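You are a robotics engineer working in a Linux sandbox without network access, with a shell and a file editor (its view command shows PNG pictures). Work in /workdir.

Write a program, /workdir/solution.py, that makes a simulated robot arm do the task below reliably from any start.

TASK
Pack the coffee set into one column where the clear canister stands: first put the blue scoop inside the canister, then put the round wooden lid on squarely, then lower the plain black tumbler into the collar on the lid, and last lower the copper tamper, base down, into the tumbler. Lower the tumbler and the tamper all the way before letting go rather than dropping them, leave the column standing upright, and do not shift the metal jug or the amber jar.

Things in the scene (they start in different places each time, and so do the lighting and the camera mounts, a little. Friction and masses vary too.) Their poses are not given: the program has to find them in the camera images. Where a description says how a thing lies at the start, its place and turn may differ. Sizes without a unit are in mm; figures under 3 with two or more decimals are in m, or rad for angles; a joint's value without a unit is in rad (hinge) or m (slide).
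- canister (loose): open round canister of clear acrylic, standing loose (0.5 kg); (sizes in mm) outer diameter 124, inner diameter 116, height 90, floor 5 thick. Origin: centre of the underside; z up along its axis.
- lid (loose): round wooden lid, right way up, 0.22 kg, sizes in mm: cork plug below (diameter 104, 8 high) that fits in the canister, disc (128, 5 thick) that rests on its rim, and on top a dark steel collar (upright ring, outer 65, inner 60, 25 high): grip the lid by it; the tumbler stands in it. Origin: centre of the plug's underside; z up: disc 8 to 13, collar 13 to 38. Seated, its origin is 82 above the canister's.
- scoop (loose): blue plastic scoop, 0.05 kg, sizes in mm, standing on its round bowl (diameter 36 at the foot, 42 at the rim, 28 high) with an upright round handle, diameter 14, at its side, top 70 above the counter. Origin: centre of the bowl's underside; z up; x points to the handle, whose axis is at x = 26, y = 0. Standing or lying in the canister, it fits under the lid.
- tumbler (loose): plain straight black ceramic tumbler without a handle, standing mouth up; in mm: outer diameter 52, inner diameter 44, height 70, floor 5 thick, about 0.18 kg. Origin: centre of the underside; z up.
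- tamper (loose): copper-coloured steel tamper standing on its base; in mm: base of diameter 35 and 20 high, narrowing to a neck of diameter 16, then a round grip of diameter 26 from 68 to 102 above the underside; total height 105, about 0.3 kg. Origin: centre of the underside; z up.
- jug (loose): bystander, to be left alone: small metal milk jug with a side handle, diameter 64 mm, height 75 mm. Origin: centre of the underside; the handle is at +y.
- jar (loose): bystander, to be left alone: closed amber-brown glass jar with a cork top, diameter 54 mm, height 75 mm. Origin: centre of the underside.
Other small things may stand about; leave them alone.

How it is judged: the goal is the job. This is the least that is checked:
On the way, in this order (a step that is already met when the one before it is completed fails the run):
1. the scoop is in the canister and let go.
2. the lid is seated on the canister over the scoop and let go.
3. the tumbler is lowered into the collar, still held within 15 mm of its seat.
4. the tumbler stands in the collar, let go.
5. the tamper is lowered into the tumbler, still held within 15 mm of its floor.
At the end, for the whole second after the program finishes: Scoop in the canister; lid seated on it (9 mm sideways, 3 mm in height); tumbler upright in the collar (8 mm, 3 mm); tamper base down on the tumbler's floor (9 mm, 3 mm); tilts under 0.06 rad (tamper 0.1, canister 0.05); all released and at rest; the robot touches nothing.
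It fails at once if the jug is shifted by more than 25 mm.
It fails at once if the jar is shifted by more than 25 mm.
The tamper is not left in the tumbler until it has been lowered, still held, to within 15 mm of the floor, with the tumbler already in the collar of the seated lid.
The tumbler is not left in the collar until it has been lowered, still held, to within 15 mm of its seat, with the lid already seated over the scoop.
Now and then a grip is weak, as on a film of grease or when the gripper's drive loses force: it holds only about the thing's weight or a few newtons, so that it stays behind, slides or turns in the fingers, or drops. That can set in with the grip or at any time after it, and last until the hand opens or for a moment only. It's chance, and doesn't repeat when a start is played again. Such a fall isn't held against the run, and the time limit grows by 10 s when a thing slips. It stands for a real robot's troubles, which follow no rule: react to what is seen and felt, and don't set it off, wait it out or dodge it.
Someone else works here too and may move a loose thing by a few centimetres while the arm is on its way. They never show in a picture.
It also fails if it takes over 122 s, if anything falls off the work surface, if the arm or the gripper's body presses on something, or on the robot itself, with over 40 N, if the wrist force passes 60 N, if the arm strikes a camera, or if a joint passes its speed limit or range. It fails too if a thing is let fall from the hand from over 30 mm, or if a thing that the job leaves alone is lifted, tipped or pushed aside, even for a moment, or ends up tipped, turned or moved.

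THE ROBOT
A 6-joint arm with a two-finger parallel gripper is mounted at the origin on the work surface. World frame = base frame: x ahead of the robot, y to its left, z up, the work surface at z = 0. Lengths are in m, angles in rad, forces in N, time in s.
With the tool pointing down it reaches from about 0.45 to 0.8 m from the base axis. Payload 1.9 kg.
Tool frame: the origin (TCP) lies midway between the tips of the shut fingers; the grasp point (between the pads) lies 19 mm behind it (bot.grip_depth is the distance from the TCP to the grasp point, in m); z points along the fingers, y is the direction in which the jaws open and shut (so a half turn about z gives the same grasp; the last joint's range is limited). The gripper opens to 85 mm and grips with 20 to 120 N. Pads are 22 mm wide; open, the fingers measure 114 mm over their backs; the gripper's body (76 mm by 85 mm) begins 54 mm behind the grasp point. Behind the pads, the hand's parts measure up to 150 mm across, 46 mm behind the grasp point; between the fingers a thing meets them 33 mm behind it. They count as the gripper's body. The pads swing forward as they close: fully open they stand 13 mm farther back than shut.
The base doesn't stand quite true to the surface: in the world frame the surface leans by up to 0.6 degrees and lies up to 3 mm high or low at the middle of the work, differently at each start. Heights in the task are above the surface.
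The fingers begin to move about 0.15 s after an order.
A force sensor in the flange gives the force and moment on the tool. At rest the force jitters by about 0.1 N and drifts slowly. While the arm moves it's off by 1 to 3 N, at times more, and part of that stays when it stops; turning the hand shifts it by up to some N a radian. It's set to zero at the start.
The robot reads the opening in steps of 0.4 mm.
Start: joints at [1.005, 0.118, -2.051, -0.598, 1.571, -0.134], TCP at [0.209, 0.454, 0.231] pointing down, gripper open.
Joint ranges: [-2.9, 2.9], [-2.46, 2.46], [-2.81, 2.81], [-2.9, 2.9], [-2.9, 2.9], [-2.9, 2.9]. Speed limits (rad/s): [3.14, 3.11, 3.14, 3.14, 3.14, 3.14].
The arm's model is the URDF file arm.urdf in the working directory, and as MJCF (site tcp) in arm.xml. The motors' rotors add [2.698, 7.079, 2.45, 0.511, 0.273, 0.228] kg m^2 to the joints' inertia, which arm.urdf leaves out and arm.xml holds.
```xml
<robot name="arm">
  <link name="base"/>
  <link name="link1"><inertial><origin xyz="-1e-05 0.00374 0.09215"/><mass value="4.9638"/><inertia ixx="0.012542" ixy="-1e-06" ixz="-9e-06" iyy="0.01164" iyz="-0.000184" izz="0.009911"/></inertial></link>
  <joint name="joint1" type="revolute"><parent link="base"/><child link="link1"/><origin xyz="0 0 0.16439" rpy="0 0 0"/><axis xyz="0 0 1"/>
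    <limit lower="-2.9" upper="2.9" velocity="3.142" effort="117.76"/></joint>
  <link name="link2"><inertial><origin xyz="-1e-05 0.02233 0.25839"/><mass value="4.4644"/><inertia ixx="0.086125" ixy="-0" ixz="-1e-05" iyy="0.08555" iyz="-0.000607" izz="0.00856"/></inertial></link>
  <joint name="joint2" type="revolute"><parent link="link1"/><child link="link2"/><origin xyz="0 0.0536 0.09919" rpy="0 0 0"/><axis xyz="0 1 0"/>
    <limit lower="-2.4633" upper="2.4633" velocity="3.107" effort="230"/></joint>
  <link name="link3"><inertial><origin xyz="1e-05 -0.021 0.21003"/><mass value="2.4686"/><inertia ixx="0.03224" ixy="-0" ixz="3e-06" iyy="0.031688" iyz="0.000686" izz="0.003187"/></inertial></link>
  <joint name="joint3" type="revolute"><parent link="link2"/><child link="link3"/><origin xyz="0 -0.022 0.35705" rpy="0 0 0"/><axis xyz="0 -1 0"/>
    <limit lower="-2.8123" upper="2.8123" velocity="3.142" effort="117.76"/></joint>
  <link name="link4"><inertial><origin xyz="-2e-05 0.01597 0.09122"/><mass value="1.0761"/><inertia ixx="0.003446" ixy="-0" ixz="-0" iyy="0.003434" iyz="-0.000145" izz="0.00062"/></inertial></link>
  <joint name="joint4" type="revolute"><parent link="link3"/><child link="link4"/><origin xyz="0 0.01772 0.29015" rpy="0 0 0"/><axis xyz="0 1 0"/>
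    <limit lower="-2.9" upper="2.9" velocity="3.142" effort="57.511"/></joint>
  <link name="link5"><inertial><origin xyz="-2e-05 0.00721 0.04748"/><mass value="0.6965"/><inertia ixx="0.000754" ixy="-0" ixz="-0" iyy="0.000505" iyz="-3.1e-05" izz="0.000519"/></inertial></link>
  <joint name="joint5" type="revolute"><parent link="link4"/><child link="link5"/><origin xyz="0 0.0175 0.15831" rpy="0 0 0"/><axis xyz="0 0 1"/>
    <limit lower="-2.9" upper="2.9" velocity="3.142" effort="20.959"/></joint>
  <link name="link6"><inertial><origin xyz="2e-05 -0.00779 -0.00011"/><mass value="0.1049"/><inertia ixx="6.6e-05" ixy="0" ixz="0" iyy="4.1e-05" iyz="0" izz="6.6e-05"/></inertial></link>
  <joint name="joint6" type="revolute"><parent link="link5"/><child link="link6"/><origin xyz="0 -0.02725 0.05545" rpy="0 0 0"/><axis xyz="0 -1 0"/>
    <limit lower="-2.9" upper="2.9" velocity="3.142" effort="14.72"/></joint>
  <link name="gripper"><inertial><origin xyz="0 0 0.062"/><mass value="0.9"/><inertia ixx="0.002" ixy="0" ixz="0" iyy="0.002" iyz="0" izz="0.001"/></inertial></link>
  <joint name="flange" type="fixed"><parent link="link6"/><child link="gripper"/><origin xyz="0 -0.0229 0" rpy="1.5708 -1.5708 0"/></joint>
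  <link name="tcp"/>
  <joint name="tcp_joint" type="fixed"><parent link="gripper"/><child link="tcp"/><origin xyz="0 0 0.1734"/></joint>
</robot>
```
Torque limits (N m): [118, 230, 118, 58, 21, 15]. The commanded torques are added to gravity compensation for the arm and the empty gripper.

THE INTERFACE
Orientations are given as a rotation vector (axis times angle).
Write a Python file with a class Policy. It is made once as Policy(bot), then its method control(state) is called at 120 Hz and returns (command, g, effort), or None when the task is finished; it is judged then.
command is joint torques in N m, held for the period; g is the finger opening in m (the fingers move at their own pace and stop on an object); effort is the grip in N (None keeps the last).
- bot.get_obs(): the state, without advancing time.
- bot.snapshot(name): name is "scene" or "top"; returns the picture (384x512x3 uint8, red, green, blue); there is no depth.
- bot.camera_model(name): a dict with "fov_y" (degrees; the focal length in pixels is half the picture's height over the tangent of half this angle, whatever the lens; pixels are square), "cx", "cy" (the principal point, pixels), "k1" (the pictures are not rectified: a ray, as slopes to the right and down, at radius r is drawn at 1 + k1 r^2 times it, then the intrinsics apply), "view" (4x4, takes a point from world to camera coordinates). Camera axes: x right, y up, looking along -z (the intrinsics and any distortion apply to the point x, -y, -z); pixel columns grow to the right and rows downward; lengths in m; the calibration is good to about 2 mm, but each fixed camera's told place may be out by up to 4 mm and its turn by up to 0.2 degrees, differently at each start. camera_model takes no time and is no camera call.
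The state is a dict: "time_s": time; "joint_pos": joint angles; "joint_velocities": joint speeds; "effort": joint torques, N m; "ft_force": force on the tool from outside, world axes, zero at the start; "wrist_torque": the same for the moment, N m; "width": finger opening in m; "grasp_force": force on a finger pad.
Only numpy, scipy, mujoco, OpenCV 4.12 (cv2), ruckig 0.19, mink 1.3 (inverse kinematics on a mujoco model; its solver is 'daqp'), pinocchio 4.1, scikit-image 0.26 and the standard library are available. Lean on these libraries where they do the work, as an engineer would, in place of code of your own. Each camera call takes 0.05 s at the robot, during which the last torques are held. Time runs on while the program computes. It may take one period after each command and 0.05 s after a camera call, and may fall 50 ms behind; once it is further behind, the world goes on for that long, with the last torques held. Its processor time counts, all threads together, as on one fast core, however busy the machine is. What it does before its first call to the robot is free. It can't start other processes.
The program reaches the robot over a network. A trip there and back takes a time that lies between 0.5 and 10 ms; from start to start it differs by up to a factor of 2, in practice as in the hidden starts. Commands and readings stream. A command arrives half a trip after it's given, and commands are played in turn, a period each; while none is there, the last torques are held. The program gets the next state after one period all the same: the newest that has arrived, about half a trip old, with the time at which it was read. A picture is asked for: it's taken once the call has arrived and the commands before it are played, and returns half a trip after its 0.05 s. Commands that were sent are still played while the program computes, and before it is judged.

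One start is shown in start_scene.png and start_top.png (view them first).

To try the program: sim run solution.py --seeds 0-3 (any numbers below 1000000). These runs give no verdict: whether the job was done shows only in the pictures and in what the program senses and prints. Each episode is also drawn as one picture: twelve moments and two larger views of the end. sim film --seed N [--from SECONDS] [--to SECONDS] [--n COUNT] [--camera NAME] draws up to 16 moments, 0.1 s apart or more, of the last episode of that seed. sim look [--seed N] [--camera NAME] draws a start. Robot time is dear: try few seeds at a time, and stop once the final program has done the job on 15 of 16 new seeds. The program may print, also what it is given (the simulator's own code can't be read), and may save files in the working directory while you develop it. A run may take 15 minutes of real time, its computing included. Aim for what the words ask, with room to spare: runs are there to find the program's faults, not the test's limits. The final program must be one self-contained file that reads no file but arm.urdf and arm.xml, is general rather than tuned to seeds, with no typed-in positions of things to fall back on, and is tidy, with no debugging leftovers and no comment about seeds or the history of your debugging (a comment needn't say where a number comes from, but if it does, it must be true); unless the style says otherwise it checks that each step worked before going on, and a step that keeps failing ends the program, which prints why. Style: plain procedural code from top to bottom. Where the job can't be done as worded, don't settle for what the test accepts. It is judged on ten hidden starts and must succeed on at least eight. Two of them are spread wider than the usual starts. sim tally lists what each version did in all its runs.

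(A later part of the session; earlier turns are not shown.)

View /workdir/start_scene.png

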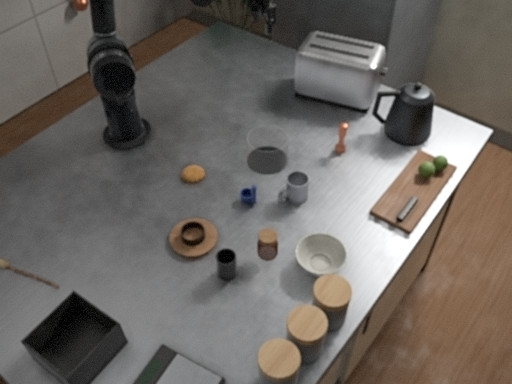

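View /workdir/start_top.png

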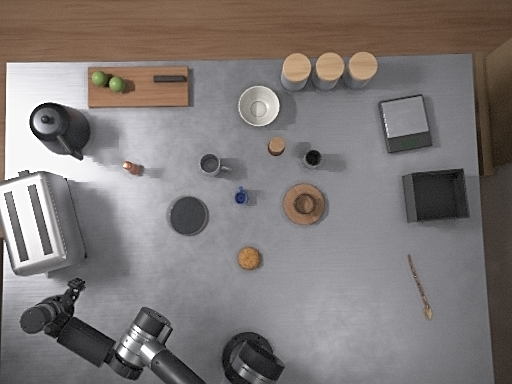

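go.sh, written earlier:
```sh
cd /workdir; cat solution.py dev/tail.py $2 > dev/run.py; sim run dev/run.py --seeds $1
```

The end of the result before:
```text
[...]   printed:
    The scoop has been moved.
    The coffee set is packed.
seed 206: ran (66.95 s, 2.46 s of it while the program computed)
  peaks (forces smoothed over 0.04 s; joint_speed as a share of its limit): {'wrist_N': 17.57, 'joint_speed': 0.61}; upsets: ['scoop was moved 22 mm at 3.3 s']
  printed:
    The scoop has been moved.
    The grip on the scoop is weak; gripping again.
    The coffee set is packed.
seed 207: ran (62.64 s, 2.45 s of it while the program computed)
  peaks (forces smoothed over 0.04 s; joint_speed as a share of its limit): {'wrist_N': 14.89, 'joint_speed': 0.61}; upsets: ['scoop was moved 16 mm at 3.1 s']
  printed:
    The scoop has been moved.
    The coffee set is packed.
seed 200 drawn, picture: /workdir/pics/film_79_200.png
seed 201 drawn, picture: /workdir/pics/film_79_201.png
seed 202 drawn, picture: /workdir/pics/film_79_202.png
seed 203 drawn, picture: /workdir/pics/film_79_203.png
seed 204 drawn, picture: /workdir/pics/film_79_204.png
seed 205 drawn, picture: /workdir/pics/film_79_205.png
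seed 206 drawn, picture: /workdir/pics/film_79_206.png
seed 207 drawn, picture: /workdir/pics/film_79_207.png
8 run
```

```bash
cd /workdir && cat > dev/ends.py <<'EOF'
import sys,cv2,numpy as np
rows=[]
for f in sys.argv[1:]:
    im=cv2.imread(f)
    first=cv2.resize(im[0:225,0:300],(400,300))
    top=im[675+60:675+360,100:500]
    sc=im[675+50:675+350,700:1100]
    t=np.hstack([sc,top]); t=np.clip(t*1.25,0,255).astype('uint8')
    cv2.putText(t,f[-7:-4],(5,20),0,0.7,(0,255,255),2); rows.append(t)
cv2.imwrite('dev/ends.png',np.vstack([np.hstack(rows[i:i+2]) for i in range(0,len(rows),2)]))
EOF
python dev/ends.py pics/film_79_20?.png; sim tally | tail -1
```

View /workdir/dev/ends.png

```text
version 28, solution.py as it stands: 8 runs, on seeds 200-207; peak wrist force 19 N, highest fall 0 mm, largest shift of a thing to be left alone 0 mm
```

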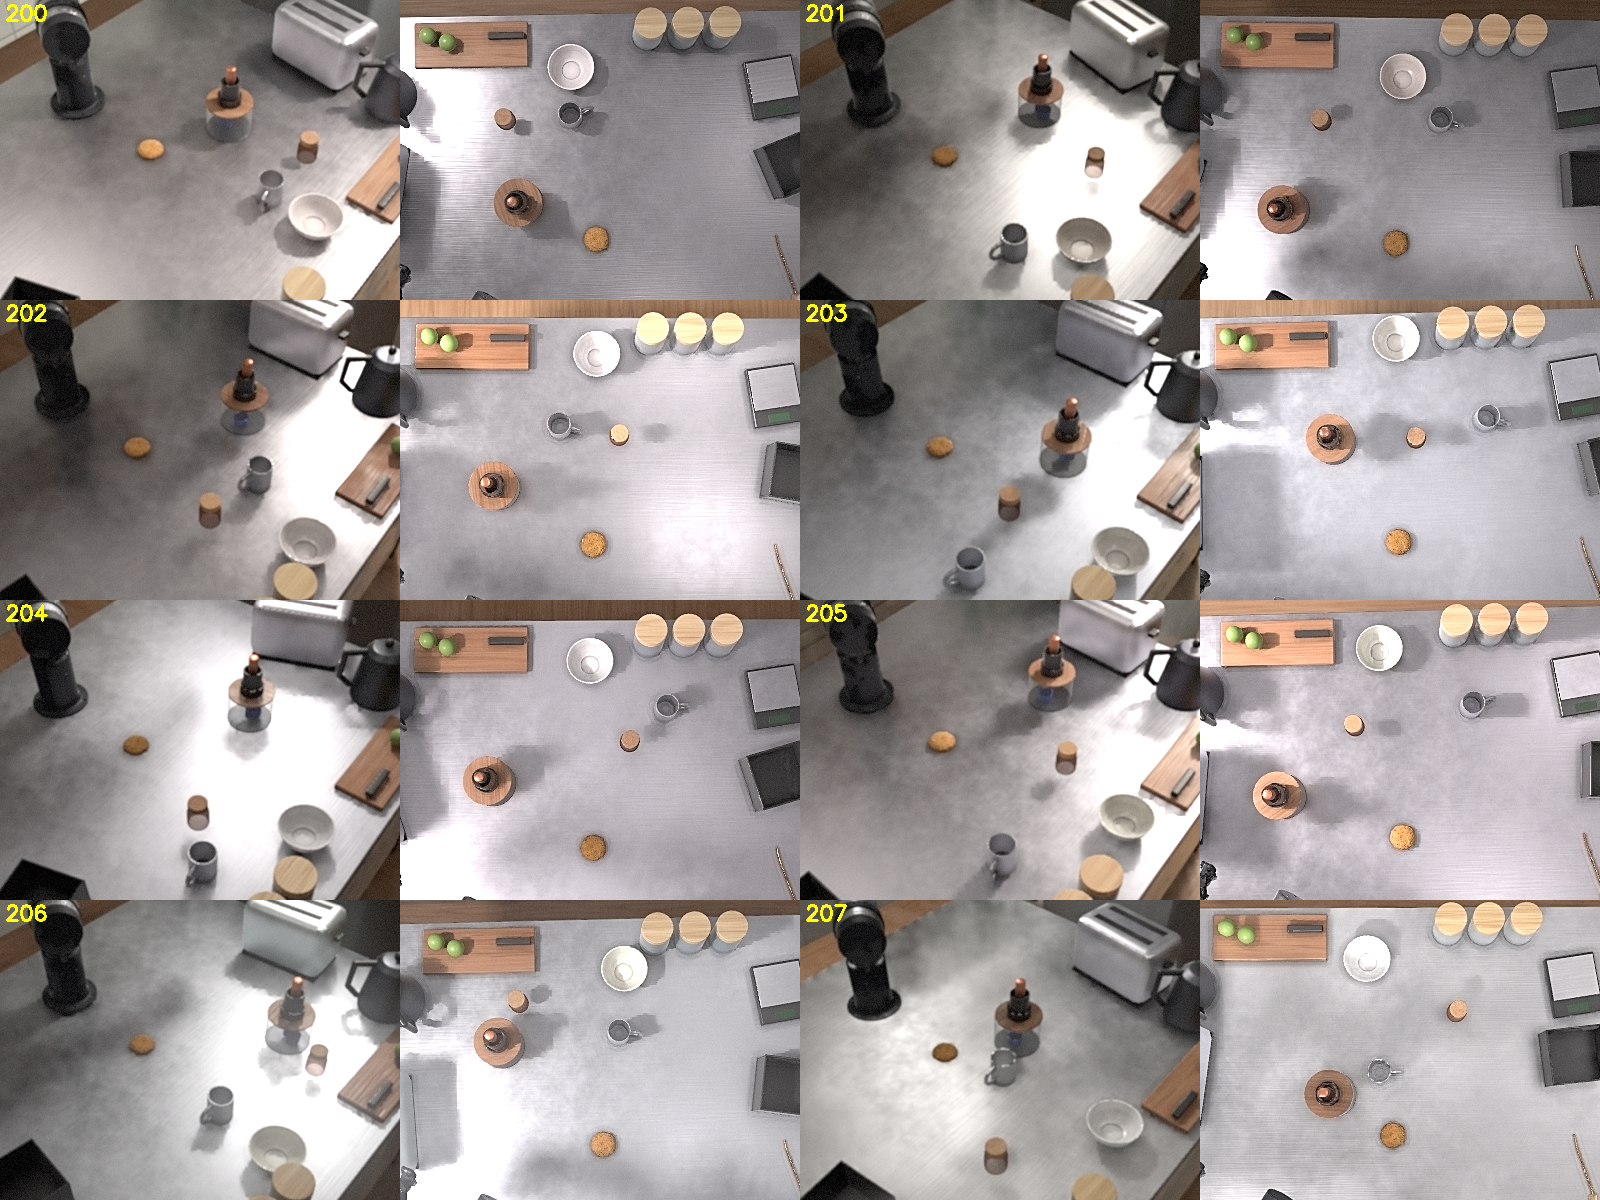

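```bash
cd /workdir && sim run solution.py --seeds 208-215 && python dev/ends.py $(ls pics/film_*_20[89].png pics/film_*_21[0-5].png); sim tally | tail -1
```

```text
seed 208: ran (80.83 s, 2.23 s of it while the program computed)
  peaks (forces smoothed over 0.04 s; joint_speed as a share of its limit): {'wrist_N': 16.92, 'joint_speed': 0.61}
  printed:
    The coffee set is packed.
seed 209: ran (66.8 s, 2.17 s of it while the program computed)
  peaks (forces smoothed over 0.04 s; joint_speed as a share of its limit): {'wrist_N': 13.7, 'joint_speed': 0.61}
  printed:
    The grip on the scoop is weak; gripping again.
    The coffee set is packed.
seed 210: ran (62.95 s, 2.53 s of it while the program computed)
  peaks (forces smoothed over 0.04 s; joint_speed as a share of its limit): {'wrist_N': 8.73, 'joint_speed': 0.61}; upsets: ['scoop was moved 23 mm at 3.3 s']
  printed:
    The scoop has been moved.
    The coffee set is packed.
seed 211: ran (63.68 s, 2.56 s of it while the program computed)
  peaks (forces smoothed over 0.04 s; joint_speed as a share of its limit): {'wrist_N': 21.46, 'joint_speed': 0.61}; upsets: ['scoop was moved 22 mm at 4.2 s']
  printed:
    The scoop has been moved.
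    The coffee set is packed.
seed 212: ran (63.14 s, 2.29 s of it while the program computed)
  peaks (forces smoothed over 0.04 s; joint_speed as a share of its limit): {'wrist_N': 19.96, 'joint_speed': 0.61}
  printed:
    The coffee set is packed.
seed 213: ran (64.36 s, 2.43 s of it while the program computed)
  peaks (forces smoothed over 0.04 s; joint_speed as a share of its limit): {'wrist_N': 11.35, 'joint_speed': 0.61}
  printed:
    The coffee set is packed.
seed 214: ran (66.66 s, 2.98 s of it while the program computed)
  peaks (forces smoothed over 0.04 s; joint_speed as a share of its limit): {'wrist_N': 20.52, 'joint_speed': 0.61}; upsets: ['scoop was moved 24 mm at 4.2 s']
  printed:
    The scoop has been moved.
    Trying again: the lid may not be seated.
    The coffee set is packed.
seed 215: ran (60.56 s, 2.59 s of it while the program computed)
  peaks (forces smoothed over 0.04 s; joint_speed as a share of its limit): {'wrist_N': 20.01, 'joint_speed': 0.61}; upsets: ['scoop was moved 25 mm at 3.7 s']
  printed:
    The scoop has been moved.
    The coffee set is packed.
seed 208 drawn, picture: /workdir/pics/film_87_208.png
seed 209 drawn, picture: /workdir/pics/film_87_209.png
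seed 210 drawn, picture: /workdir/pics/film_87_210.png
seed 211 drawn, picture: /workdir/pics/film_87_211.png
seed 212 drawn, picture: /workdir/pics/film_87_212.png
seed 213 drawn, picture: /workdir/pics/film_87_213.png
seed 214 drawn, picture: /workdir/pics/film_87_214.png
seed 215 drawn, picture: /workdir/pics/film_87_215.png
8 run
version 28, solution.py as it stands: 16 runs, on seeds 200-215; peak wrist force 22 N, highest fall 0 mm, largest shift of a thing to be left alone 0 mm
```

View /workdir/dev/ends.png

View /workdir/pics/film_87_208.png

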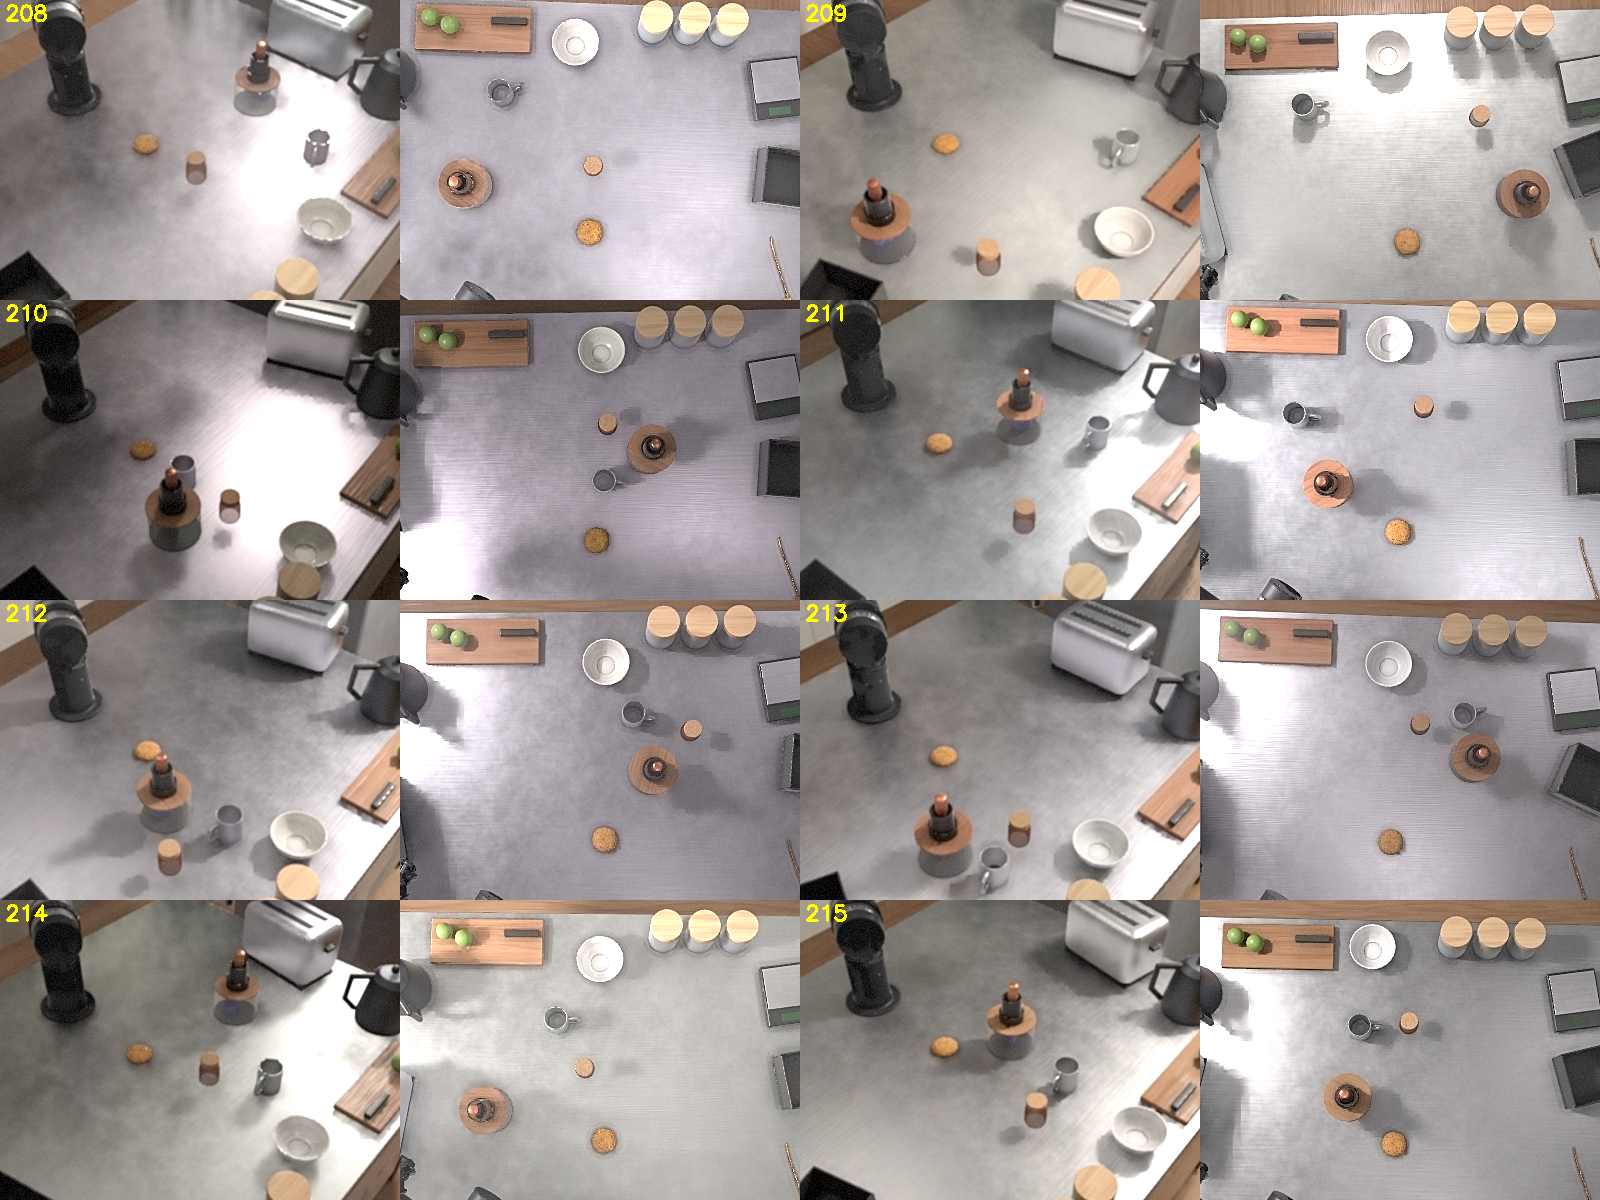

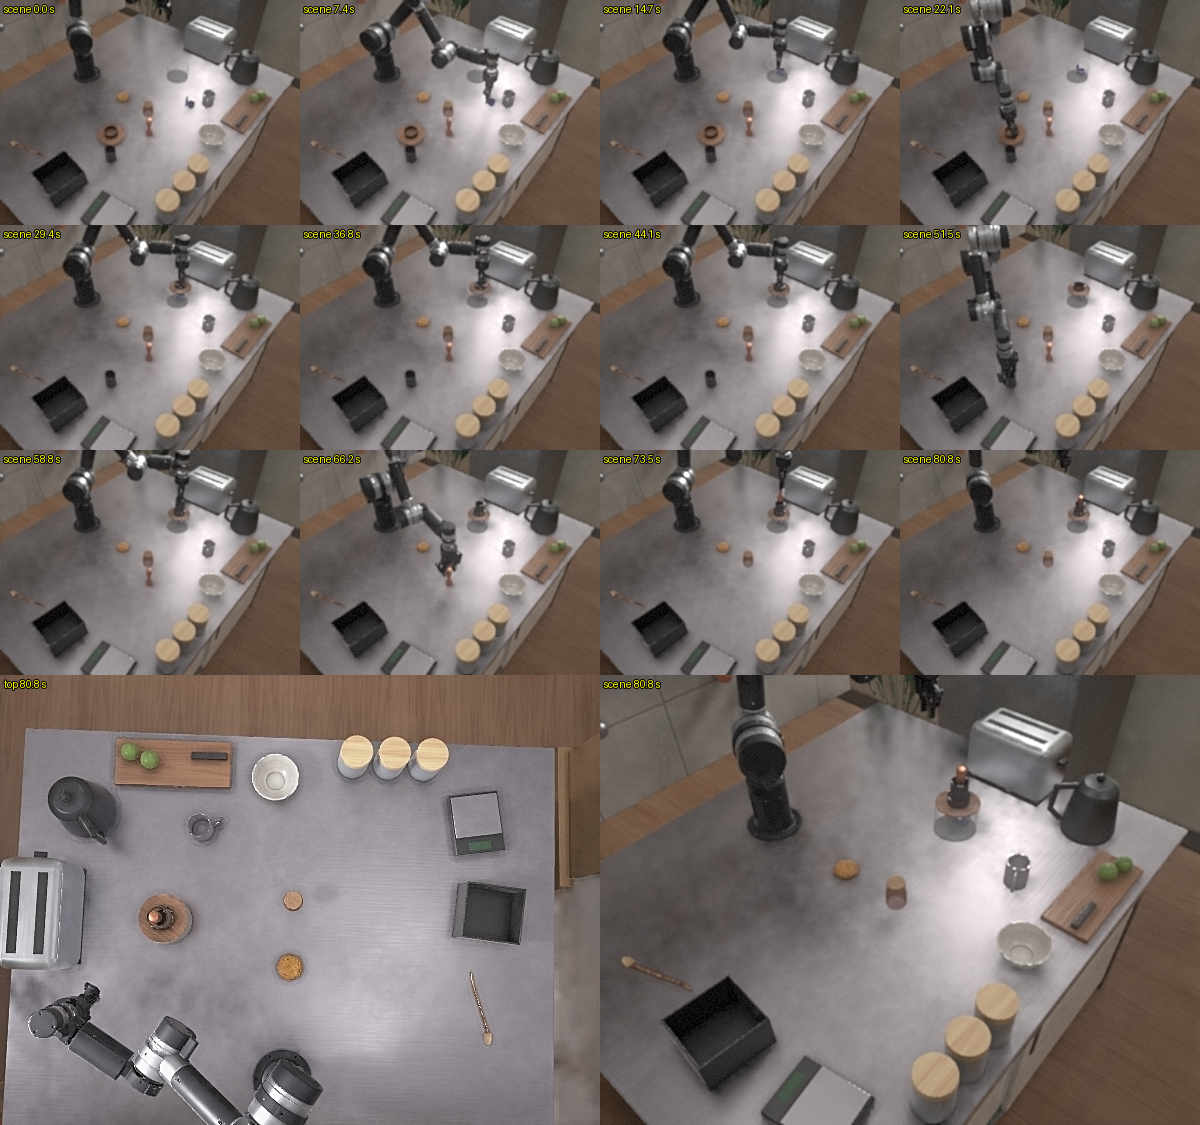

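```bash
cd /workdir && python -c "
import cv2,numpy as np
out=[]
for s in (209,210,212,213):
    im=cv2.imread('pics/film_87_%d.png'%s)
    out.append(np.vstack([cv2.resize(im[y+60:y+190,x+50:x+200],None,fx=2.6,fy=2.6,interpolation=cv2.INTER_CUBIC) for x,y in ((900,0),(0,225))]))
cv2.imwrite('dev/zoom.png',np.clip(np.hstack(out)*1.4,0,255).astype('uint8'))"
cp dev/touch.py dev/t2.py; cat >> dev/t2.py <<'EOF'
_otr=off_the_rim
def off_the_rim():
    h=held_pose().p-rig.things['canister'].p
    r=yield from _otr(); print('rim',h*1e3,r); return r
EOF
sh dev/go.sh 208 dev/t2.py
```

View /workdir/dev/zoom.png

```text
seed 208: ran (80.8 s, 2.27 s of it while the program computed)
  peaks (forces smoothed over 0.04 s; joint_speed as a share of its limit): {'wrist_N': 16.6, 'joint_speed': 0.61}
  printed:
    7.2 took scoop [605.47 157.61  51.85] [ 22.46 -12.76  47.2 ] [ 0.04 -0.05 -0.58]
    10.0 slide scoop [2. 0. 0.]
    14.2 contact scoop True err mm 0.5 held [ 24.46 -12.76  47.2 ] tcp [417.61 333.52  52.54] base [422.7  341.4   -0.15] surf [ 0.04 -0.05 -0.58]
    23.2 took lid [ 442.06 -230.7    18.88] [ 0.   -0.27 13.95] [ 0.37 -0.34 -0.9 ]
    27.7 slide lid [0. 0. 0.]
    30.6 rim [ 0.13  0.26 92.43] [ 0.58 -0.81 -0.  ]
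    30.8 slide lid [0. 0. 0.]
    34.2 rim [ 2.69 -2.79 92.14] [ 0.51 -0.86 -0.  ]
    34.4 slide lid [0. 0. 0.]
    37.8 rim [ 4.99 -6.1  91.63] [ 0. -1. -0.]
    38.0 slide lid [0. 0. 0.]
    41.4 rim [ 5.12 -9.99 90.27] [-0.61 -0.79 -0.  ]
    41.6 slide lid [0. 0. 0.]
    44.1 contact lid True err mm 2.5 held [ 0.   -0.27 13.95] tcp [426.43 323.69  98.54] base [423.39 336.94   0.11] surf [ 0.37 -0.34 -0.9 ]
    53.0 took tumbler [ 535.03 -327.6    43.53] [ 0.03 -0.11 38.03] [ 0.37 -0.34 -0.9 ]
    57.9 slide tumbler [0. 0. 0.]
    60.6 contact tumbler True err mm 0.4 held [ 0.03 -0.11 38.03] tcp [426.47 324.07 136.07] base [426.33 323.93  84.59] surf [ 0.37 -0.34 -0.9 ]
    69.0 took tamper [ 573.72 -111.49   79.46] [ 0.02 -0.07 75.16] [ 0.37 -0.34 -0.9 ]
    73.0 slide tamper [0. 0. 0.]
    76.4 contact tamper True err mm -1.1 held [ 0.02 -0.07 75.16] tcp [426.74 324.3  177.08] base [426.45 324.16  98.04] surf [ 0.37 -0.34 -0.9 ]
    79.2 The coffee set is packed.
    log 49128
seed 208 drawn, picture: /workdir/pics/film_88_208.png
1 run
```

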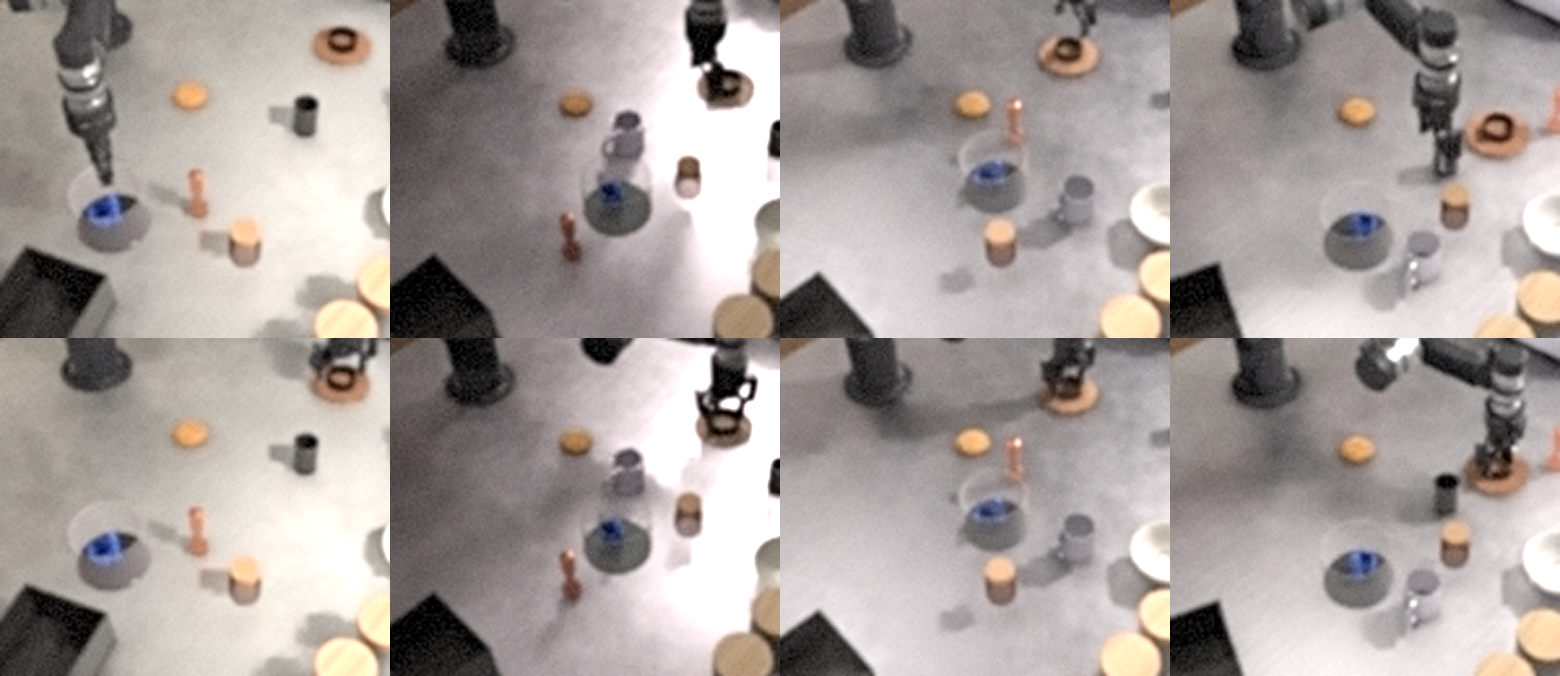

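```bash
cd /workdir && ls dev logs; cat > dev/c208.py <<'EOF'
import sys,pickle,numpy as np,cv2
sys.path.insert(0,'.')
import solution as S
from solution import *
np.set_printoptions(precision=2,suppress=True,linewidth=200)
L=pickle.load(open('logs/%s.pkl'%sys.argv[1],'rb'))
rig.told=L['told']
for k in L['looks']:
    t=k['things']
    print('%.1f'%k['state']['time_s'],{n:(t[n].p*1e3) for n in t if n in('canister','lid')})
print(L['looks'][1]['fix']*1e3, L['looks'][-1]['fix']*1e3)
rows=[]
for idx,ti in ((0,1),(-1,-1)):
    k=L['looks'][idx]; kk=L['looks'][ti]
    rig.fix=kk['fix']; rig.cameras={n:make_camera(n,rig.fix) for n in CAMERAS}
    at=kk['things']['canister']; row=[]
    for pic,n in zip(k['pics'],CAMERAS):
        c=project(rig.cameras[n],middle('canister',at)).astype(int); z=6
        crop=cv2.resize(pic[c[1]-35:c[1]+35,c[0]-35:c[0]+35,::-1],None,fx=z,fy=z,interpolation=cv2.INTER_CUBIC)
        raw=crop.copy()
        for pieces,_,_ in MARKS['canister']:
            for p in outline(rig.cameras[n],placed(pieces,at))[0]:
                cv2.circle(crop,tuple(((p-c+35+.5)*z).astype(int)),1,(0,0,255),-1)
        row+=[raw,crop]
    rows.append(np.hstack(row))
cv2.imwrite('dev/zoom.png',np.vstack(rows))
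EOF
python dev/c208.py 49128
```

View /workdir/dev/zoom.png

```text
dev:
drop.py
drop1.py
dyn.py
ed.py
ends.png
ends.py
go.sh
grab.py
hz.py
lean.py
noted.py
pl.py
rim.py
rp.py
run.py
sheet.py
t1.py
t10.py
t11.py
t12.py
t13.py
t2.py
t3.py
t4.py
t5.py
t5b.py
t6.py
t7.py
t8.py
t9.py
tail.py
tip.py
tip2.py
tip3.py
tipa.py
tipb.py
touch.py
tr.py
v2.py
v3.py
v4.py
vis.py
zoom.png
zoom.py

logs:
01109.pkl
01109.txt
13613.pkl
13613.txt
17451.pkl
17451.txt
21657.pkl
21657.txt
25371.pkl
25371.txt
27526.pkl
27526.txt
34022.pkl
34022.txt
45949.pkl
45949.txt
49128.pkl
49128.txt
0.2 {}
3.9 {'lid': array([ 441.7 , -230.7 ,    0.18]), 'canister': array([422.7 , 341.4 ,  -0.15])}
5.0 {'lid': array([ 441.7 , -230.7 ,    0.18]), 'canister': array([422.7 , 341.4 ,  -0.15])}
10.0 {'lid': array([ 441.7 , -230.7 ,    0.18]), 'canister': array([422.7 , 341.4 ,  -0.15])}
15.4 {'lid': array([ 441.7 , -230.7 ,    0.18]), 'canister': array([422.7 , 341.4 ,  -0.15])}
17.5 {'lid': array([ 441.7 , -230.7 ,    0.18]), 'canister': array([422.7 , 341.4 ,  -0.15])}
18.8 {'lid': array([ 441.7 , -230.7 ,    0.18]), 'canister': array([422.7 , 341.4 ,  -0.15])}
22.5 {'canister': array([422.7 , 341.4 ,  -0.15])}
27.7 {'canister': array([423.39, 336.94,   0.11])}
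30.8 {'canister': array([423.39, 336.94,   0.11])}
34.4 {'canister': array([423.39, 336.94,   0.11])}
38.0 {'canister': array([423.39, 336.94,   0.11])}
41.6 {'canister': array([423.39, 336.94,   0.11])}
45.3 {'canister': array([423.39, 336.94,   0.11]), 'lid': array([426.33, 323.93,  84.59])}
47.6 {'canister': array([423.39, 336.94,   0.11]), 'lid': array([426.33, 323.93,  84.59])}
48.8 {'canister': array([423.39, 336.94,   0.11]), 'lid': array([426.33, 323.93,  84.59])}
57.9 {'canister': array([423.39, 336.94,   0.11]), 'lid': array([426.33, 323.93,  84.59])}
61.8 {'canister': array([423.39, 336.94,   0.11]), 'lid': array([426.33, 323.93,  84.59])}
63.6 {'canister': array([423.39, 336.94,   0.11]), 'lid': array([426.33, 323.93,  84.59])}
64.8 {'canister': array([423.39, 336.94,   0.11]), 'lid': array([426.33, 323.93,  84.59])}
73.0 {'canister': array([423.39, 336.94,   0.11]), 'lid': array([426.33, 323.93,  84.59])}
77.5 {'canister': array([423.39, 336.94,   0.11]), 'lid': array([426.33, 323.93,  84.59])}
79.2 {'canister': array([423.39, 336.94,   0.11]), 'lid': array([426.33, 323.93,  84.59])}
[ 0.55  1.55 -1.29 -0.71  1.38  2.28 -0.55 -1.55  1.22 -0.7  -0.39 -1.45  0.04 -0.05 -0.58] [ 0.78  0.01 -1.09 -0.92 -0.28  2.26 -0.78 -3.29  0.51  0.52  0.83 -1.3   0.37 -0.34 -0.9 ]
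```

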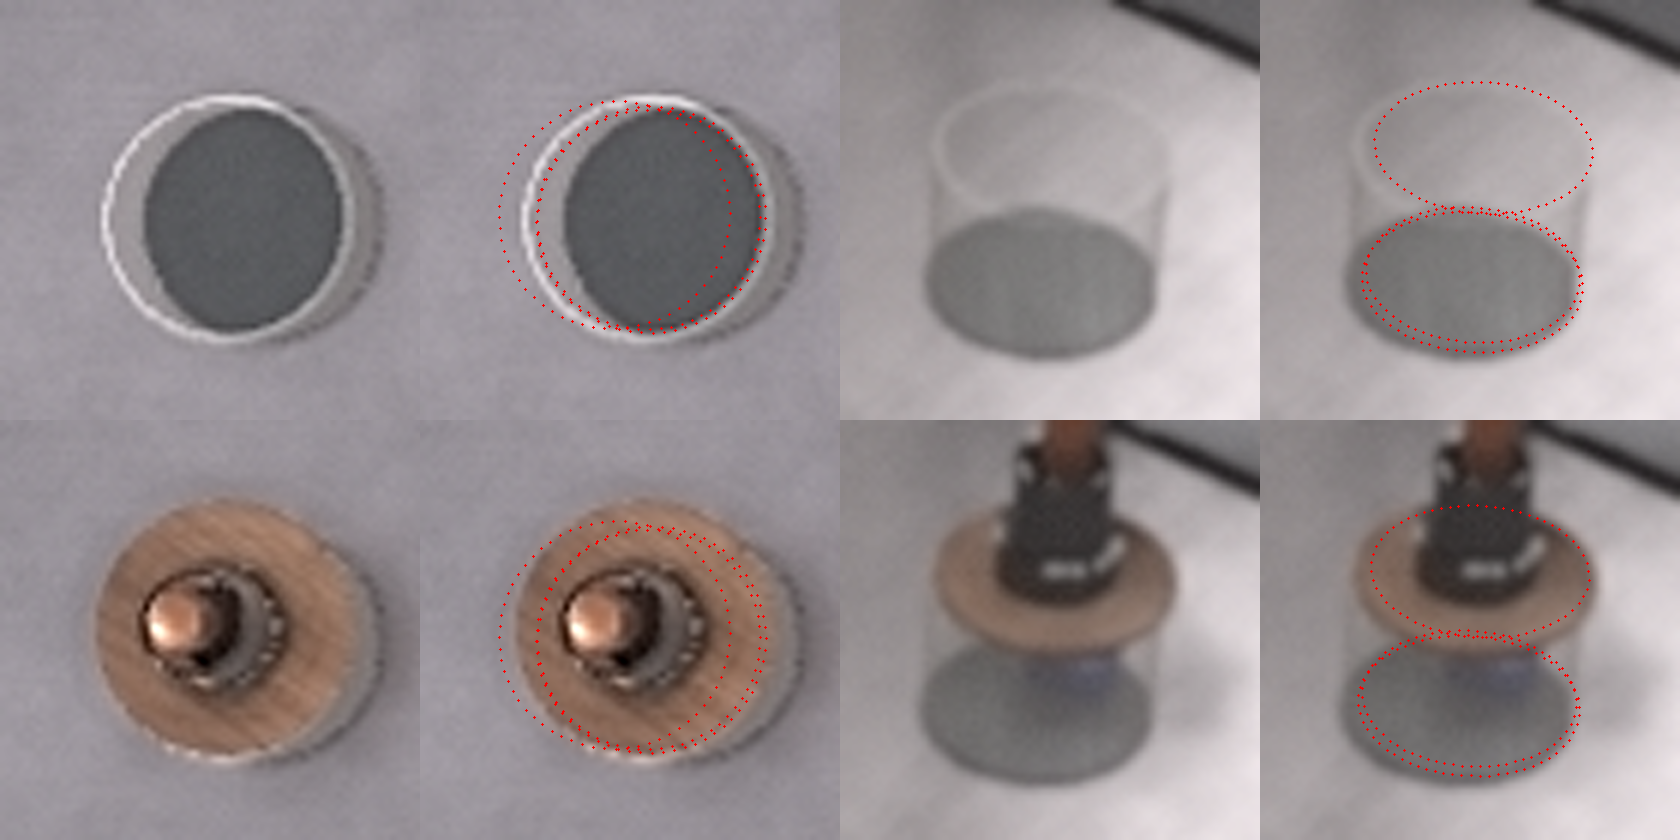

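```bash
cd /workdir && ls; cat dev/grab.py; cat dev/rp.py; ls data* 2>/dev/null | head -60; sim look --help 2>&1 | head -20
```

```text
arm.urdf
arm.xml
data
dev
logs
old
pics
solution.py
start_scene.png
start_top.png
import numpy as np, pickle, os, time
class Policy:
    def __init__(s, bot):
        s.bot=bot
    def control(s, st):
        b=s.bot
        d={n:dict(cam=b.camera_model(n),imgs=[b.snapshot(n) for _ in range(3)]) for n in('top','scene')}
        d['st']=st
        k=len(os.listdir('data'))
        pickle.dump(d,open('data/g%d_%d.pkl'%(k,int(abs(d['top']['cam']['view'][0][3])*1e6)),'wb'))
        return None
import pickle,sys,glob,numpy as np,cv2
sys.path.insert(0,'.'); import solution as s
from solution import *
np.set_printoptions(precision=1,suppress=True,linewidth=200)
def load(L,k):
    rig.told=L['told']; rig.fix=k['fix']; rig.cameras={n:make_camera(n,rig.fix) for n in CAMERAS}
    rig.state=k['state']; rig.things=dict(k['things']); rig.held=k['held']; rig.packed=k['packed']; rig.views={}; rig.integral=np.zeros(6); rig.opening=rig.force=0; rig.goal=rig.state['joint_pos']
    for n,p in zip(CAMERAS,k['pics']):
        rig.views[n]=contrasts(p.astype('f')); rig.views[n]['clear']=np.ones(p.shape[:2],'f'); paint(rig.views[n]['clear'],rig.cameras[n],robot_pieces())
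def crop(k,view,P,items,half=36,z=4):
    c=rig.cameras[view]; u=np.clip(np.round(project(c,P)).astype(int)-half,0,[512-2*half,384-2*half])
    im=k['pics'][CAMERAS.index(view)][u[1]:u[1]+2*half,u[0]:u[0]+2*half,::-1]
    im=cv2.resize((255*(im/255.)**.7).astype('uint8'),None,fx=z,fy=z,interpolation=cv2.INTER_CUBIC)
    m=cv2.resize(rig.views[view]['clear'][u[1]:u[1]+2*half,u[0]:u[0]+2*half],None,fx=z,fy=z,interpolation=0)
    im[cv2.Canny((m*255).astype('uint8'),50,100)>0]=(0,255,255)
    for name,at in items:
        for q in outline(c,placed(BODY[name],at))[0][::2]: cv2.circle(im,tuple(np.round((q-u+.5)*z-.5).astype(int)),1,(0,255,0),-1)
    return im
if __name__=='__main__':
  rows=[]
  for f in sys.argv[1:]:
    L=pickle.load(open('logs/%s.pkl'%f,'rb')); r=[]
    for i,k in enumerate(L['looks']):
        load(L,k)
        if rig.held: at=held_pose(); r.append(crop(k,'scene',at.p,[(rig.held.name,at)]))
        elif i and L['looks'][i-1]['held'] and len(rig.packed)>2: n=rig.packed[-1]; r.append(crop(k,'scene',rig.things[n].p,[(n,rig.things[n])]))
    rows.append(np.hstack(r[:6]))
  cv2.imwrite('pics/z.png',np.vstack(rows))
dyn.pkl
g0_86.pkl
g10_163.pkl
g11_39681.pkl
g12_24022.pkl
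g13_8271.pkl
g14_6802.pkl
g15_33306.pkl
g16_3508.pkl
g17_4130.pkl
g18_25371.pkl
g19_13613.pkl
g1_21187.pkl
g2_10207.pkl
g3_13463.pkl
g4_13069.pkl
g5_31433.pkl
g6_15795.pkl
g7_34429.pkl
g8_4770.pkl
g9_42469.pkl
out.pkl
pairs.pkl
res.pkl
usage: sim look [-h] [--seed SEED] [--camera CAMERA]

options:
  -h, --help       show this help message and exit
  --seed SEED
  --camera CAMERA
```

```bash
cd /workdir && cat > dev/can.py <<'EOF'
import pickle,sys,glob,numpy as np,cv2
sys.path.insert(0,'.'); import solution as s
from solution import *
from scipy.ndimage import maximum_filter
np.set_printoptions(precision=1,suppress=True,linewidth=200)
def starts():
    for f in sorted(glob.glob('data/g*.pkl')):
        d=pickle.load(open(f,'rb'))
        yield f[5:-4],{n:d[n]['cam'] for n in CAMERAS},d['st'],[np.mean(d[n]['imgs'][:2],0) for n in CAMERAS]
    for f in sorted(glob.glob('logs/*.pkl')):
        L=pickle.load(open(f,'rb')); k=L['looks'][0]
        if f[5:-4] not in('25371','13613'): yield f[5:-4],L['told'],k['state'],k['pics']
def survey(told,st,pics):
    rig.told=told; rig.fix=np.zeros(15); rig.cameras={n:make_camera(n,rig.fix) for n in CAMERAS}
    rig.state=st; rig.things={}; rig.held=None; rig.packed=[]; rig.views={}; rig.pairs=[]; rig.anchors=[]
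    for n,p in zip(CAMERAS,pics):
        rig.views[n]=s.contrasts(p.astype('f')); rig.views[n]['clear']=np.ones(p.shape[:2],'f'); paint(rig.views[n]['clear'],rig.cameras[n],robot_pieces())
    s.look=lambda: iter(())
    for _ in first_survey(): pass
def peaks(views,step=1.5):
    at=rig.things['canister']; g=grid(0.035,0.001)
    sc=scores('canister',at,g,clear_masks('canister',at,views),step)[0].reshape(71,71)
    pk=np.argwhere((sc==maximum_filter(sc,9))); pk=sorted(pk,key=lambda i:-sc[tuple(i)])[:2]
    return ' '.join('%.2f(%3d,%3d)'%(sc[tuple(i)],i[1]-35,i[0]-35) for i in pk)
if __name__=='__main__':
    tiles=[]
    for key,told,st,pics in starts():
        survey(told,st,pics); at=rig.things['canister']
        print('%-10s'%key,at.p*1e3,'top',peaks(['top']),'| scene',peaks(['scene']),'| both',peaks(CAMERAS))
        row=[]
        for pic,n in zip(pics,CAMERAS):
            c=project(rig.cameras[n],middle('canister',at)).astype(int); z=2
            crop=cv2.resize(pic[c[1]-38:c[1]+38,c[0]-33:c[0]+33,::-1].astype('uint8'),None,fx=z,fy=z,interpolation=cv2.INTER_CUBIC)
            row.append(crop)
        t=np.hstack(row); cv2.putText(t,key,(2,12),0,0.4,(0,255,255)); tiles.append(t)
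    tiles+=[tiles[0]*0]*(-len(tiles)%6)
    cv2.imwrite('dev/zoom.png',np.vstack([np.hstack(tiles[i:i+6]) for i in range(0,len(tiles),6)]))
EOF
python dev/can.py
```

View /workdir/dev/zoom.png

```text
g0_86      [ 527.6 -274.9   -1. ] top 0.63(  0,  1) 0.46( 12,-12) | scene 0.40(  0, -1) 0.07( 33, 32) | both 0.51(  0,  0) 0.09( 35, 33)
g10_163    [382.9 271.8  -1. ] top 0.69(  0,  0) 0.47(  3, 17) | scene 0.49(  0,  0) 0.16( 29,  2) | both 0.59(  0,  0) 0.31(  4, 15)
g11_39681  [480.3 260.8   1.1] top 0.66(  0,  0) 0.53(  5, 17) | scene 0.47(  0, -1) 0.02( 34, 35) | both 0.57(  0,  0) 0.08(-35, 18)
g12_24022  [ 558.9 -335.9    0.7] top 0.56( -1, -1) 0.46( 13,-14) | scene 0.55(  0,  0) 0.16( 21, 34) | both 0.55( -1, -1) 0.14( 34, 35)
g13_8271   [ 450.1 -208.5   -0.1] top 0.64(  0,  1) 0.09( 27,-34) | scene 0.54(  1,  0) 0.16( 32,-35) | both 0.58(  1,  0) 0.12( 31,-35)
g14_6802   [413.1 212.2   0.5] top 0.70(  1,  0) 0.53(  5, 10) | scene 0.46(  1,  2) 0.21(  1,-21) | both 0.58(  1,  0)
g15_33306  [ 572.7 -256.     0. ] top 0.58(  0,  1) 0.49(  8, -7) | scene 0.52(  1, -1) 0.11( 35,-35) | both 0.55(  0,  1)
g16_3508   [ 381.1 -318.6    0.6] top 0.63(  0,  1) 0.59(  2, -9) | scene 0.59(  0,  0) 0.11( 35,-34) | both 0.61(  0,  1) 0.10( 33,-33)
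g17_4130   [429.2 170.4   0.1] top 0.61(  0,  0) 0.61(  2,  7) | scene 0.56( -1,  2) 0.05(-29, 26) | both 0.58(  0,  0) 0.06(-30, 27)
g18_25371  [ 345.2 -314.6   -1.2] top 0.67(  0,  1) 0.57( -1, -9) | scene 0.47(  1, -1) 0.12( 35,-28) | both 0.56(  1,  0) 0.10( 35,-23)
g19_13613  [ 595.6 -108.8   -0.2] top 0.68(  0,  1) 0.54( 11, -1) | scene 0.48(  0, -1) 0.15( 35,-35) | both 0.58(  0,  0) 0.19( 12,-17)
g1_21187   [420.1 249.5   2.3] top 0.68(  0, -1) 0.54(  4, 16) | scene 0.53(  0,  0) 0.13(-14,-29) | both 0.61(  0,  0) 0.07(-34, 35)
g2_10207   [ 364.2 -303.2   -2.5] top 0.64(  0,  1) 0.56(  0, -9) | scene 0.52(  1, -1) 0.14( 35,-31) | both 0.57(  0,  1) 0.11( 32,-33)
g3_13463   [ 404.5 -159.4   -0.4] top 0.73( -2,  3) 0.12( 18,-23) | scene 0.49(  0, -1) 0.19( 25,-35) | both 0.60(  0,  0) 0.19( -2,-19)
g4_13069   [429.7 191.1   1.2] top 0.71(  0,  0) 0.58(  4, 12) | scene 0.51(  0,  0) 0.19( 28, -4) | both 0.61(  0,  0) 0.11(-21,-35)
g5_31433   [474.5 114.4   1.2] top 0.75(  0,  0) 0.15(-34, 27) | scene 0.56(  1,  0) 0.19( 29,-17) | both 0.66(  1,  0) 0.12(-33, 27)
g6_15795   [ 489.7 -282.4   -1.2] top 0.61(  0,  2) 0.55(  6, -7) | scene 0.53(  1, -1) 0.08(-26, 29) | both 0.55(  0,  1) 0.07( 14,-35)
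g7_34429   [483.9 138.9   1. ] top 0.69(  0, -1) 0.69(  2,  6) | scene 0.49(  1,  1) 0.14(-28, -8) | both 0.59(  0,  0)
g8_4770    [ 544.1 -167.6    0.3] top 0.69( -1,  1) 0.23( 32,  4) | scene 0.54(  2, -1) 0.16( 35,-35) | both 0.61(  0,  0) 0.12( 35, 35)
g9_42469   [354.9 273.9  -1.5] top 0.67(  0,  0) 0.57( -2, 16) | scene 0.49(  0, -1) 0.10( 35,-29) | both 0.58(  0,  0) 0.10( 35,-25)
01109      [ 461.2 -204.4    1. ] top 0.66(  0, -1) | scene 0.53( -1,  2) 0.15( 34, 21) | both 0.59( -1,  0) 0.11( 33,-35)
17451      [434.6 334.1  -0.6] top 0.62(  0,  0) 0.35(  4, 20) | scene 0.53(  1, -1) 0.05(-34, 35) | both 0.57(  0,  0) 0.20(  3, 18)
21657      [510.3 242.6   0.5] top 0.69(  0,  0) 0.50(  9, 16) | scene 0.54(  0,  0) 0.18( 31, -4) | both 0.62(  0,  0) 0.36(  9, 13)
27526      [471.6 135.8   0.3] top 0.69(  0,  1) 0.15(-16, 35) | scene 0.55(  0,  0) 0.15(  7,-28) | both 0.62(  0,  0) 0.11( 23,-32)
34022      [ 461.5 -283.6    0.6] top 0.60(  0,  1) 0.54(  4, -8) | scene 0.52(  0,  0) 0.11( 35,-34) | both 0.56(  0,  0) 0.07( 35,-34)
45949      [ 364.  -316.     1.7] top 0.61(  0,  1) 0.49(  1,-10) | scene 0.55(  1,  0) 0.14( -6,-33) | both 0.58(  0,  0) 0.10( -9,-31)
49128      [422.7 341.1  -0.2] top 0.57(  1,  1) 0.52( -2,-19) | scene 0.50( -1, -8) 0.16( 30,  8) | both 0.48( -1, -1) 0.42( -2,-18)
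```

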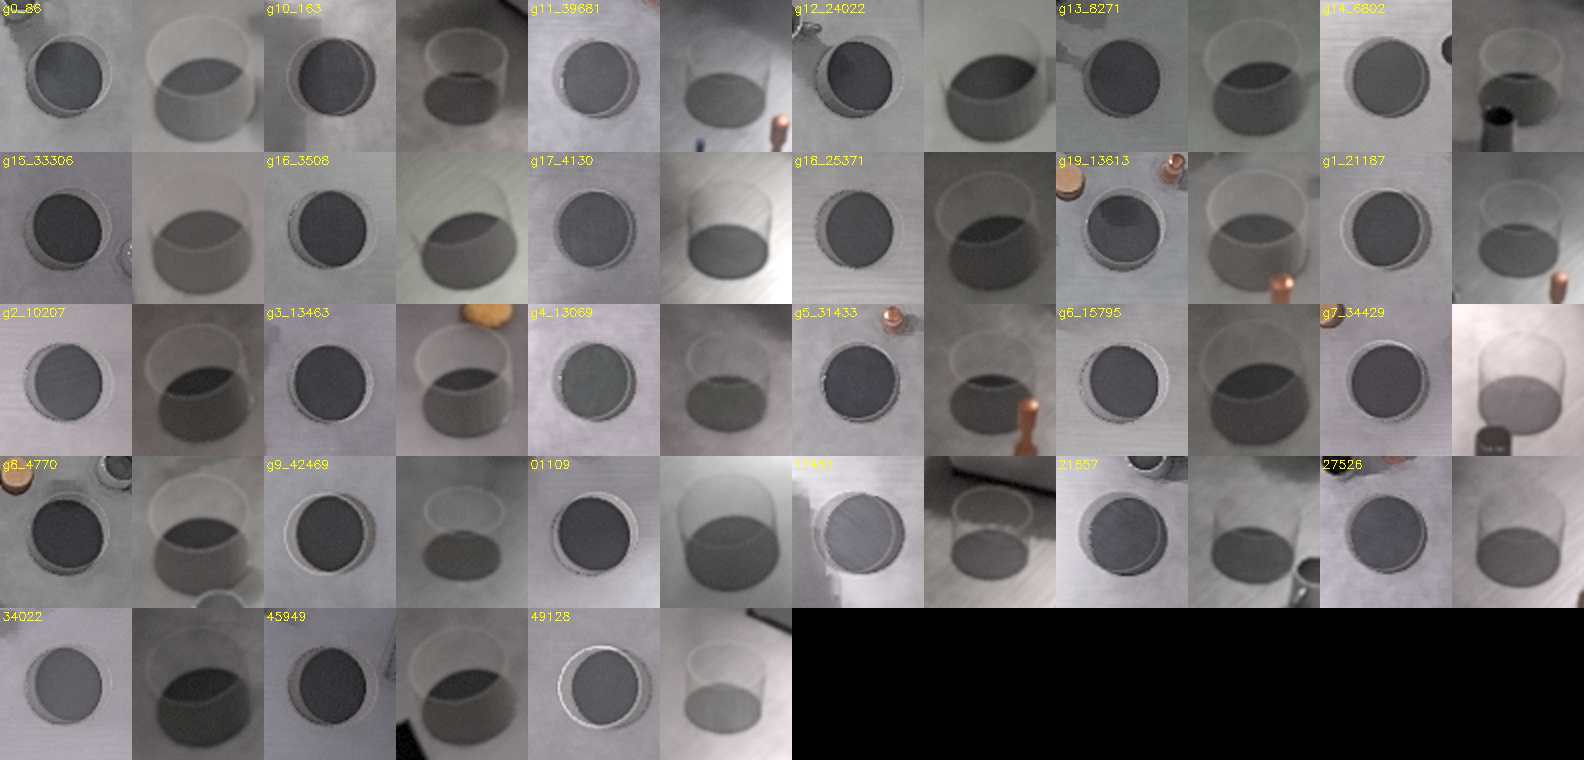

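```bash
cd /workdir && cat > dev/can2.py <<'EOF'
import sys; sys.path.insert(0,'dev')
from can import *
c=circle
V={'now':[(c(60,0),'dark',.6),(c(58,5),'dark',.15),(c(57,90),'dark',.25)],
 'a':[(c(60,0),'dark',.45),(c(58,5),'dark',.1),(c(57,90),'dark',.45)],
 'b':[(c(60,0),'dark',.5),(c(57,90),'dark',.5)],
 'c':[(c(60,0),'dark',.4),(c(58,5),'dark',.2),(c(57,90),'dark',.4)],
 'd':[(c(60,0),'dark',.45),(c(58,5),'dark',.1),(c(57,90),'dark',.3),(c(62.5,90),'light',.15)],
 'e':[(c(60,0),'dark',.45),(c(57,90),'dark',.35),(c(62.5,90),'light',.2)],
 'f':[(c(61,0),'dark',.35),(c(58,5),'dark',.15),(c(57,90),'dark',.3),(c(63,90),'light',.2)],
 'g':[(c(60,0),'dark',.5),(c(58,5),'dark',.1),(c(57,90),'dark',.4)],
}
res={k:[] for k in V}
for key,told,st,pics in starts():
    MARKS['canister']=V['now']; survey(told,st,pics); at=rig.things['canister']
    if key=='49128': at=pose(at.p+[-.002,-.018,0],at.R); 
    for v in rig.views.values(): v['light']=-v['dark']
    for k,m in V.items():
        MARKS['canister']=m; r=[]
        for step in(2.0,1.5,1.0):
            g=grid(0.03,0.001); sc=scores('canister',at,g,clear_masks('canister',at,['top']),step)[0]
            d=np.linalg.norm(g,axis=1); r.append(sc[d<.004].max()-sc[d>.006].max())
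        top=sc[d<.004].max(); ot=g[d<.004][sc[d<.004].argmax()]
        sc=scores('canister',at,g,clear_masks('canister',at,['scene']),1.0)[0]
        r+=[top,sc.max(),np.linalg.norm(ot)*1e3,np.linalg.norm(g[sc.argmax()])*1e3]
        res[k].append(r)
np.set_printoptions(precision=2)
for k,r in res.items():
    r=np.array(r); print(k,'min',r[:,:5].min(0),'mean',r[:-1].mean(0),'208',r[-1,:3],'maxshift',r[:-1,5:].max(0))
EOF
python dev/can2.py
```

```text
now min [ 0.   -0.06 -0.15  0.4   0.35] mean [0.06 0.09 0.07 0.56 0.46 0.15 0.56] 208 [ 0.04 -0.06 -0.15] maxshift [1.   3.16]
a min [-0.05 -0.05 -0.01  0.48  0.29] mean [0.05 0.09 0.11 0.56 0.39 0.77 1.11] 208 [0.13 0.15 0.08] maxshift [3.61 3.61]
b min [-0.07 -0.11 -0.06  0.5   0.28] mean [0.04 0.08 0.12 0.59 0.38 1.07 1.39] 208 [0.13 0.2  0.15] maxshift [3.61 4.24]
c min [-0.03 -0.    0.01  0.45  0.31] mean [0.06 0.09 0.1  0.54 0.39 0.41 1.11] 208 [0.12 0.08 0.01] maxshift [3.61 3.61]
d min [-0.01 -0.    0.    0.36  0.3 ] mean [0.05 0.09 0.09 0.45 0.38 0.77 0.89] 208 [0.11 0.1  0.05] maxshift [3.61 3.16]
e min [-0.04 -0.09 -0.08  0.34  0.26] mean [0.03 0.08 0.11 0.43 0.36 1.24 1.36] 208 [0.12 0.2  0.17] maxshift [3.61 4.24]
f min [-0.03 -0.08 -0.06  0.34  0.26] mean [0.03 0.07 0.1  0.43 0.37 1.33 1.2 ] 208 [0.12 0.18 0.15] maxshift [3.61 3.61]
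g min [-0.03 -0.02  0.01  0.47  0.33] mean [0.06 0.1  0.11 0.56 0.41 0.58 0.96] 208 [0.12 0.1  0.02] maxshift [3.61 3.61]
```

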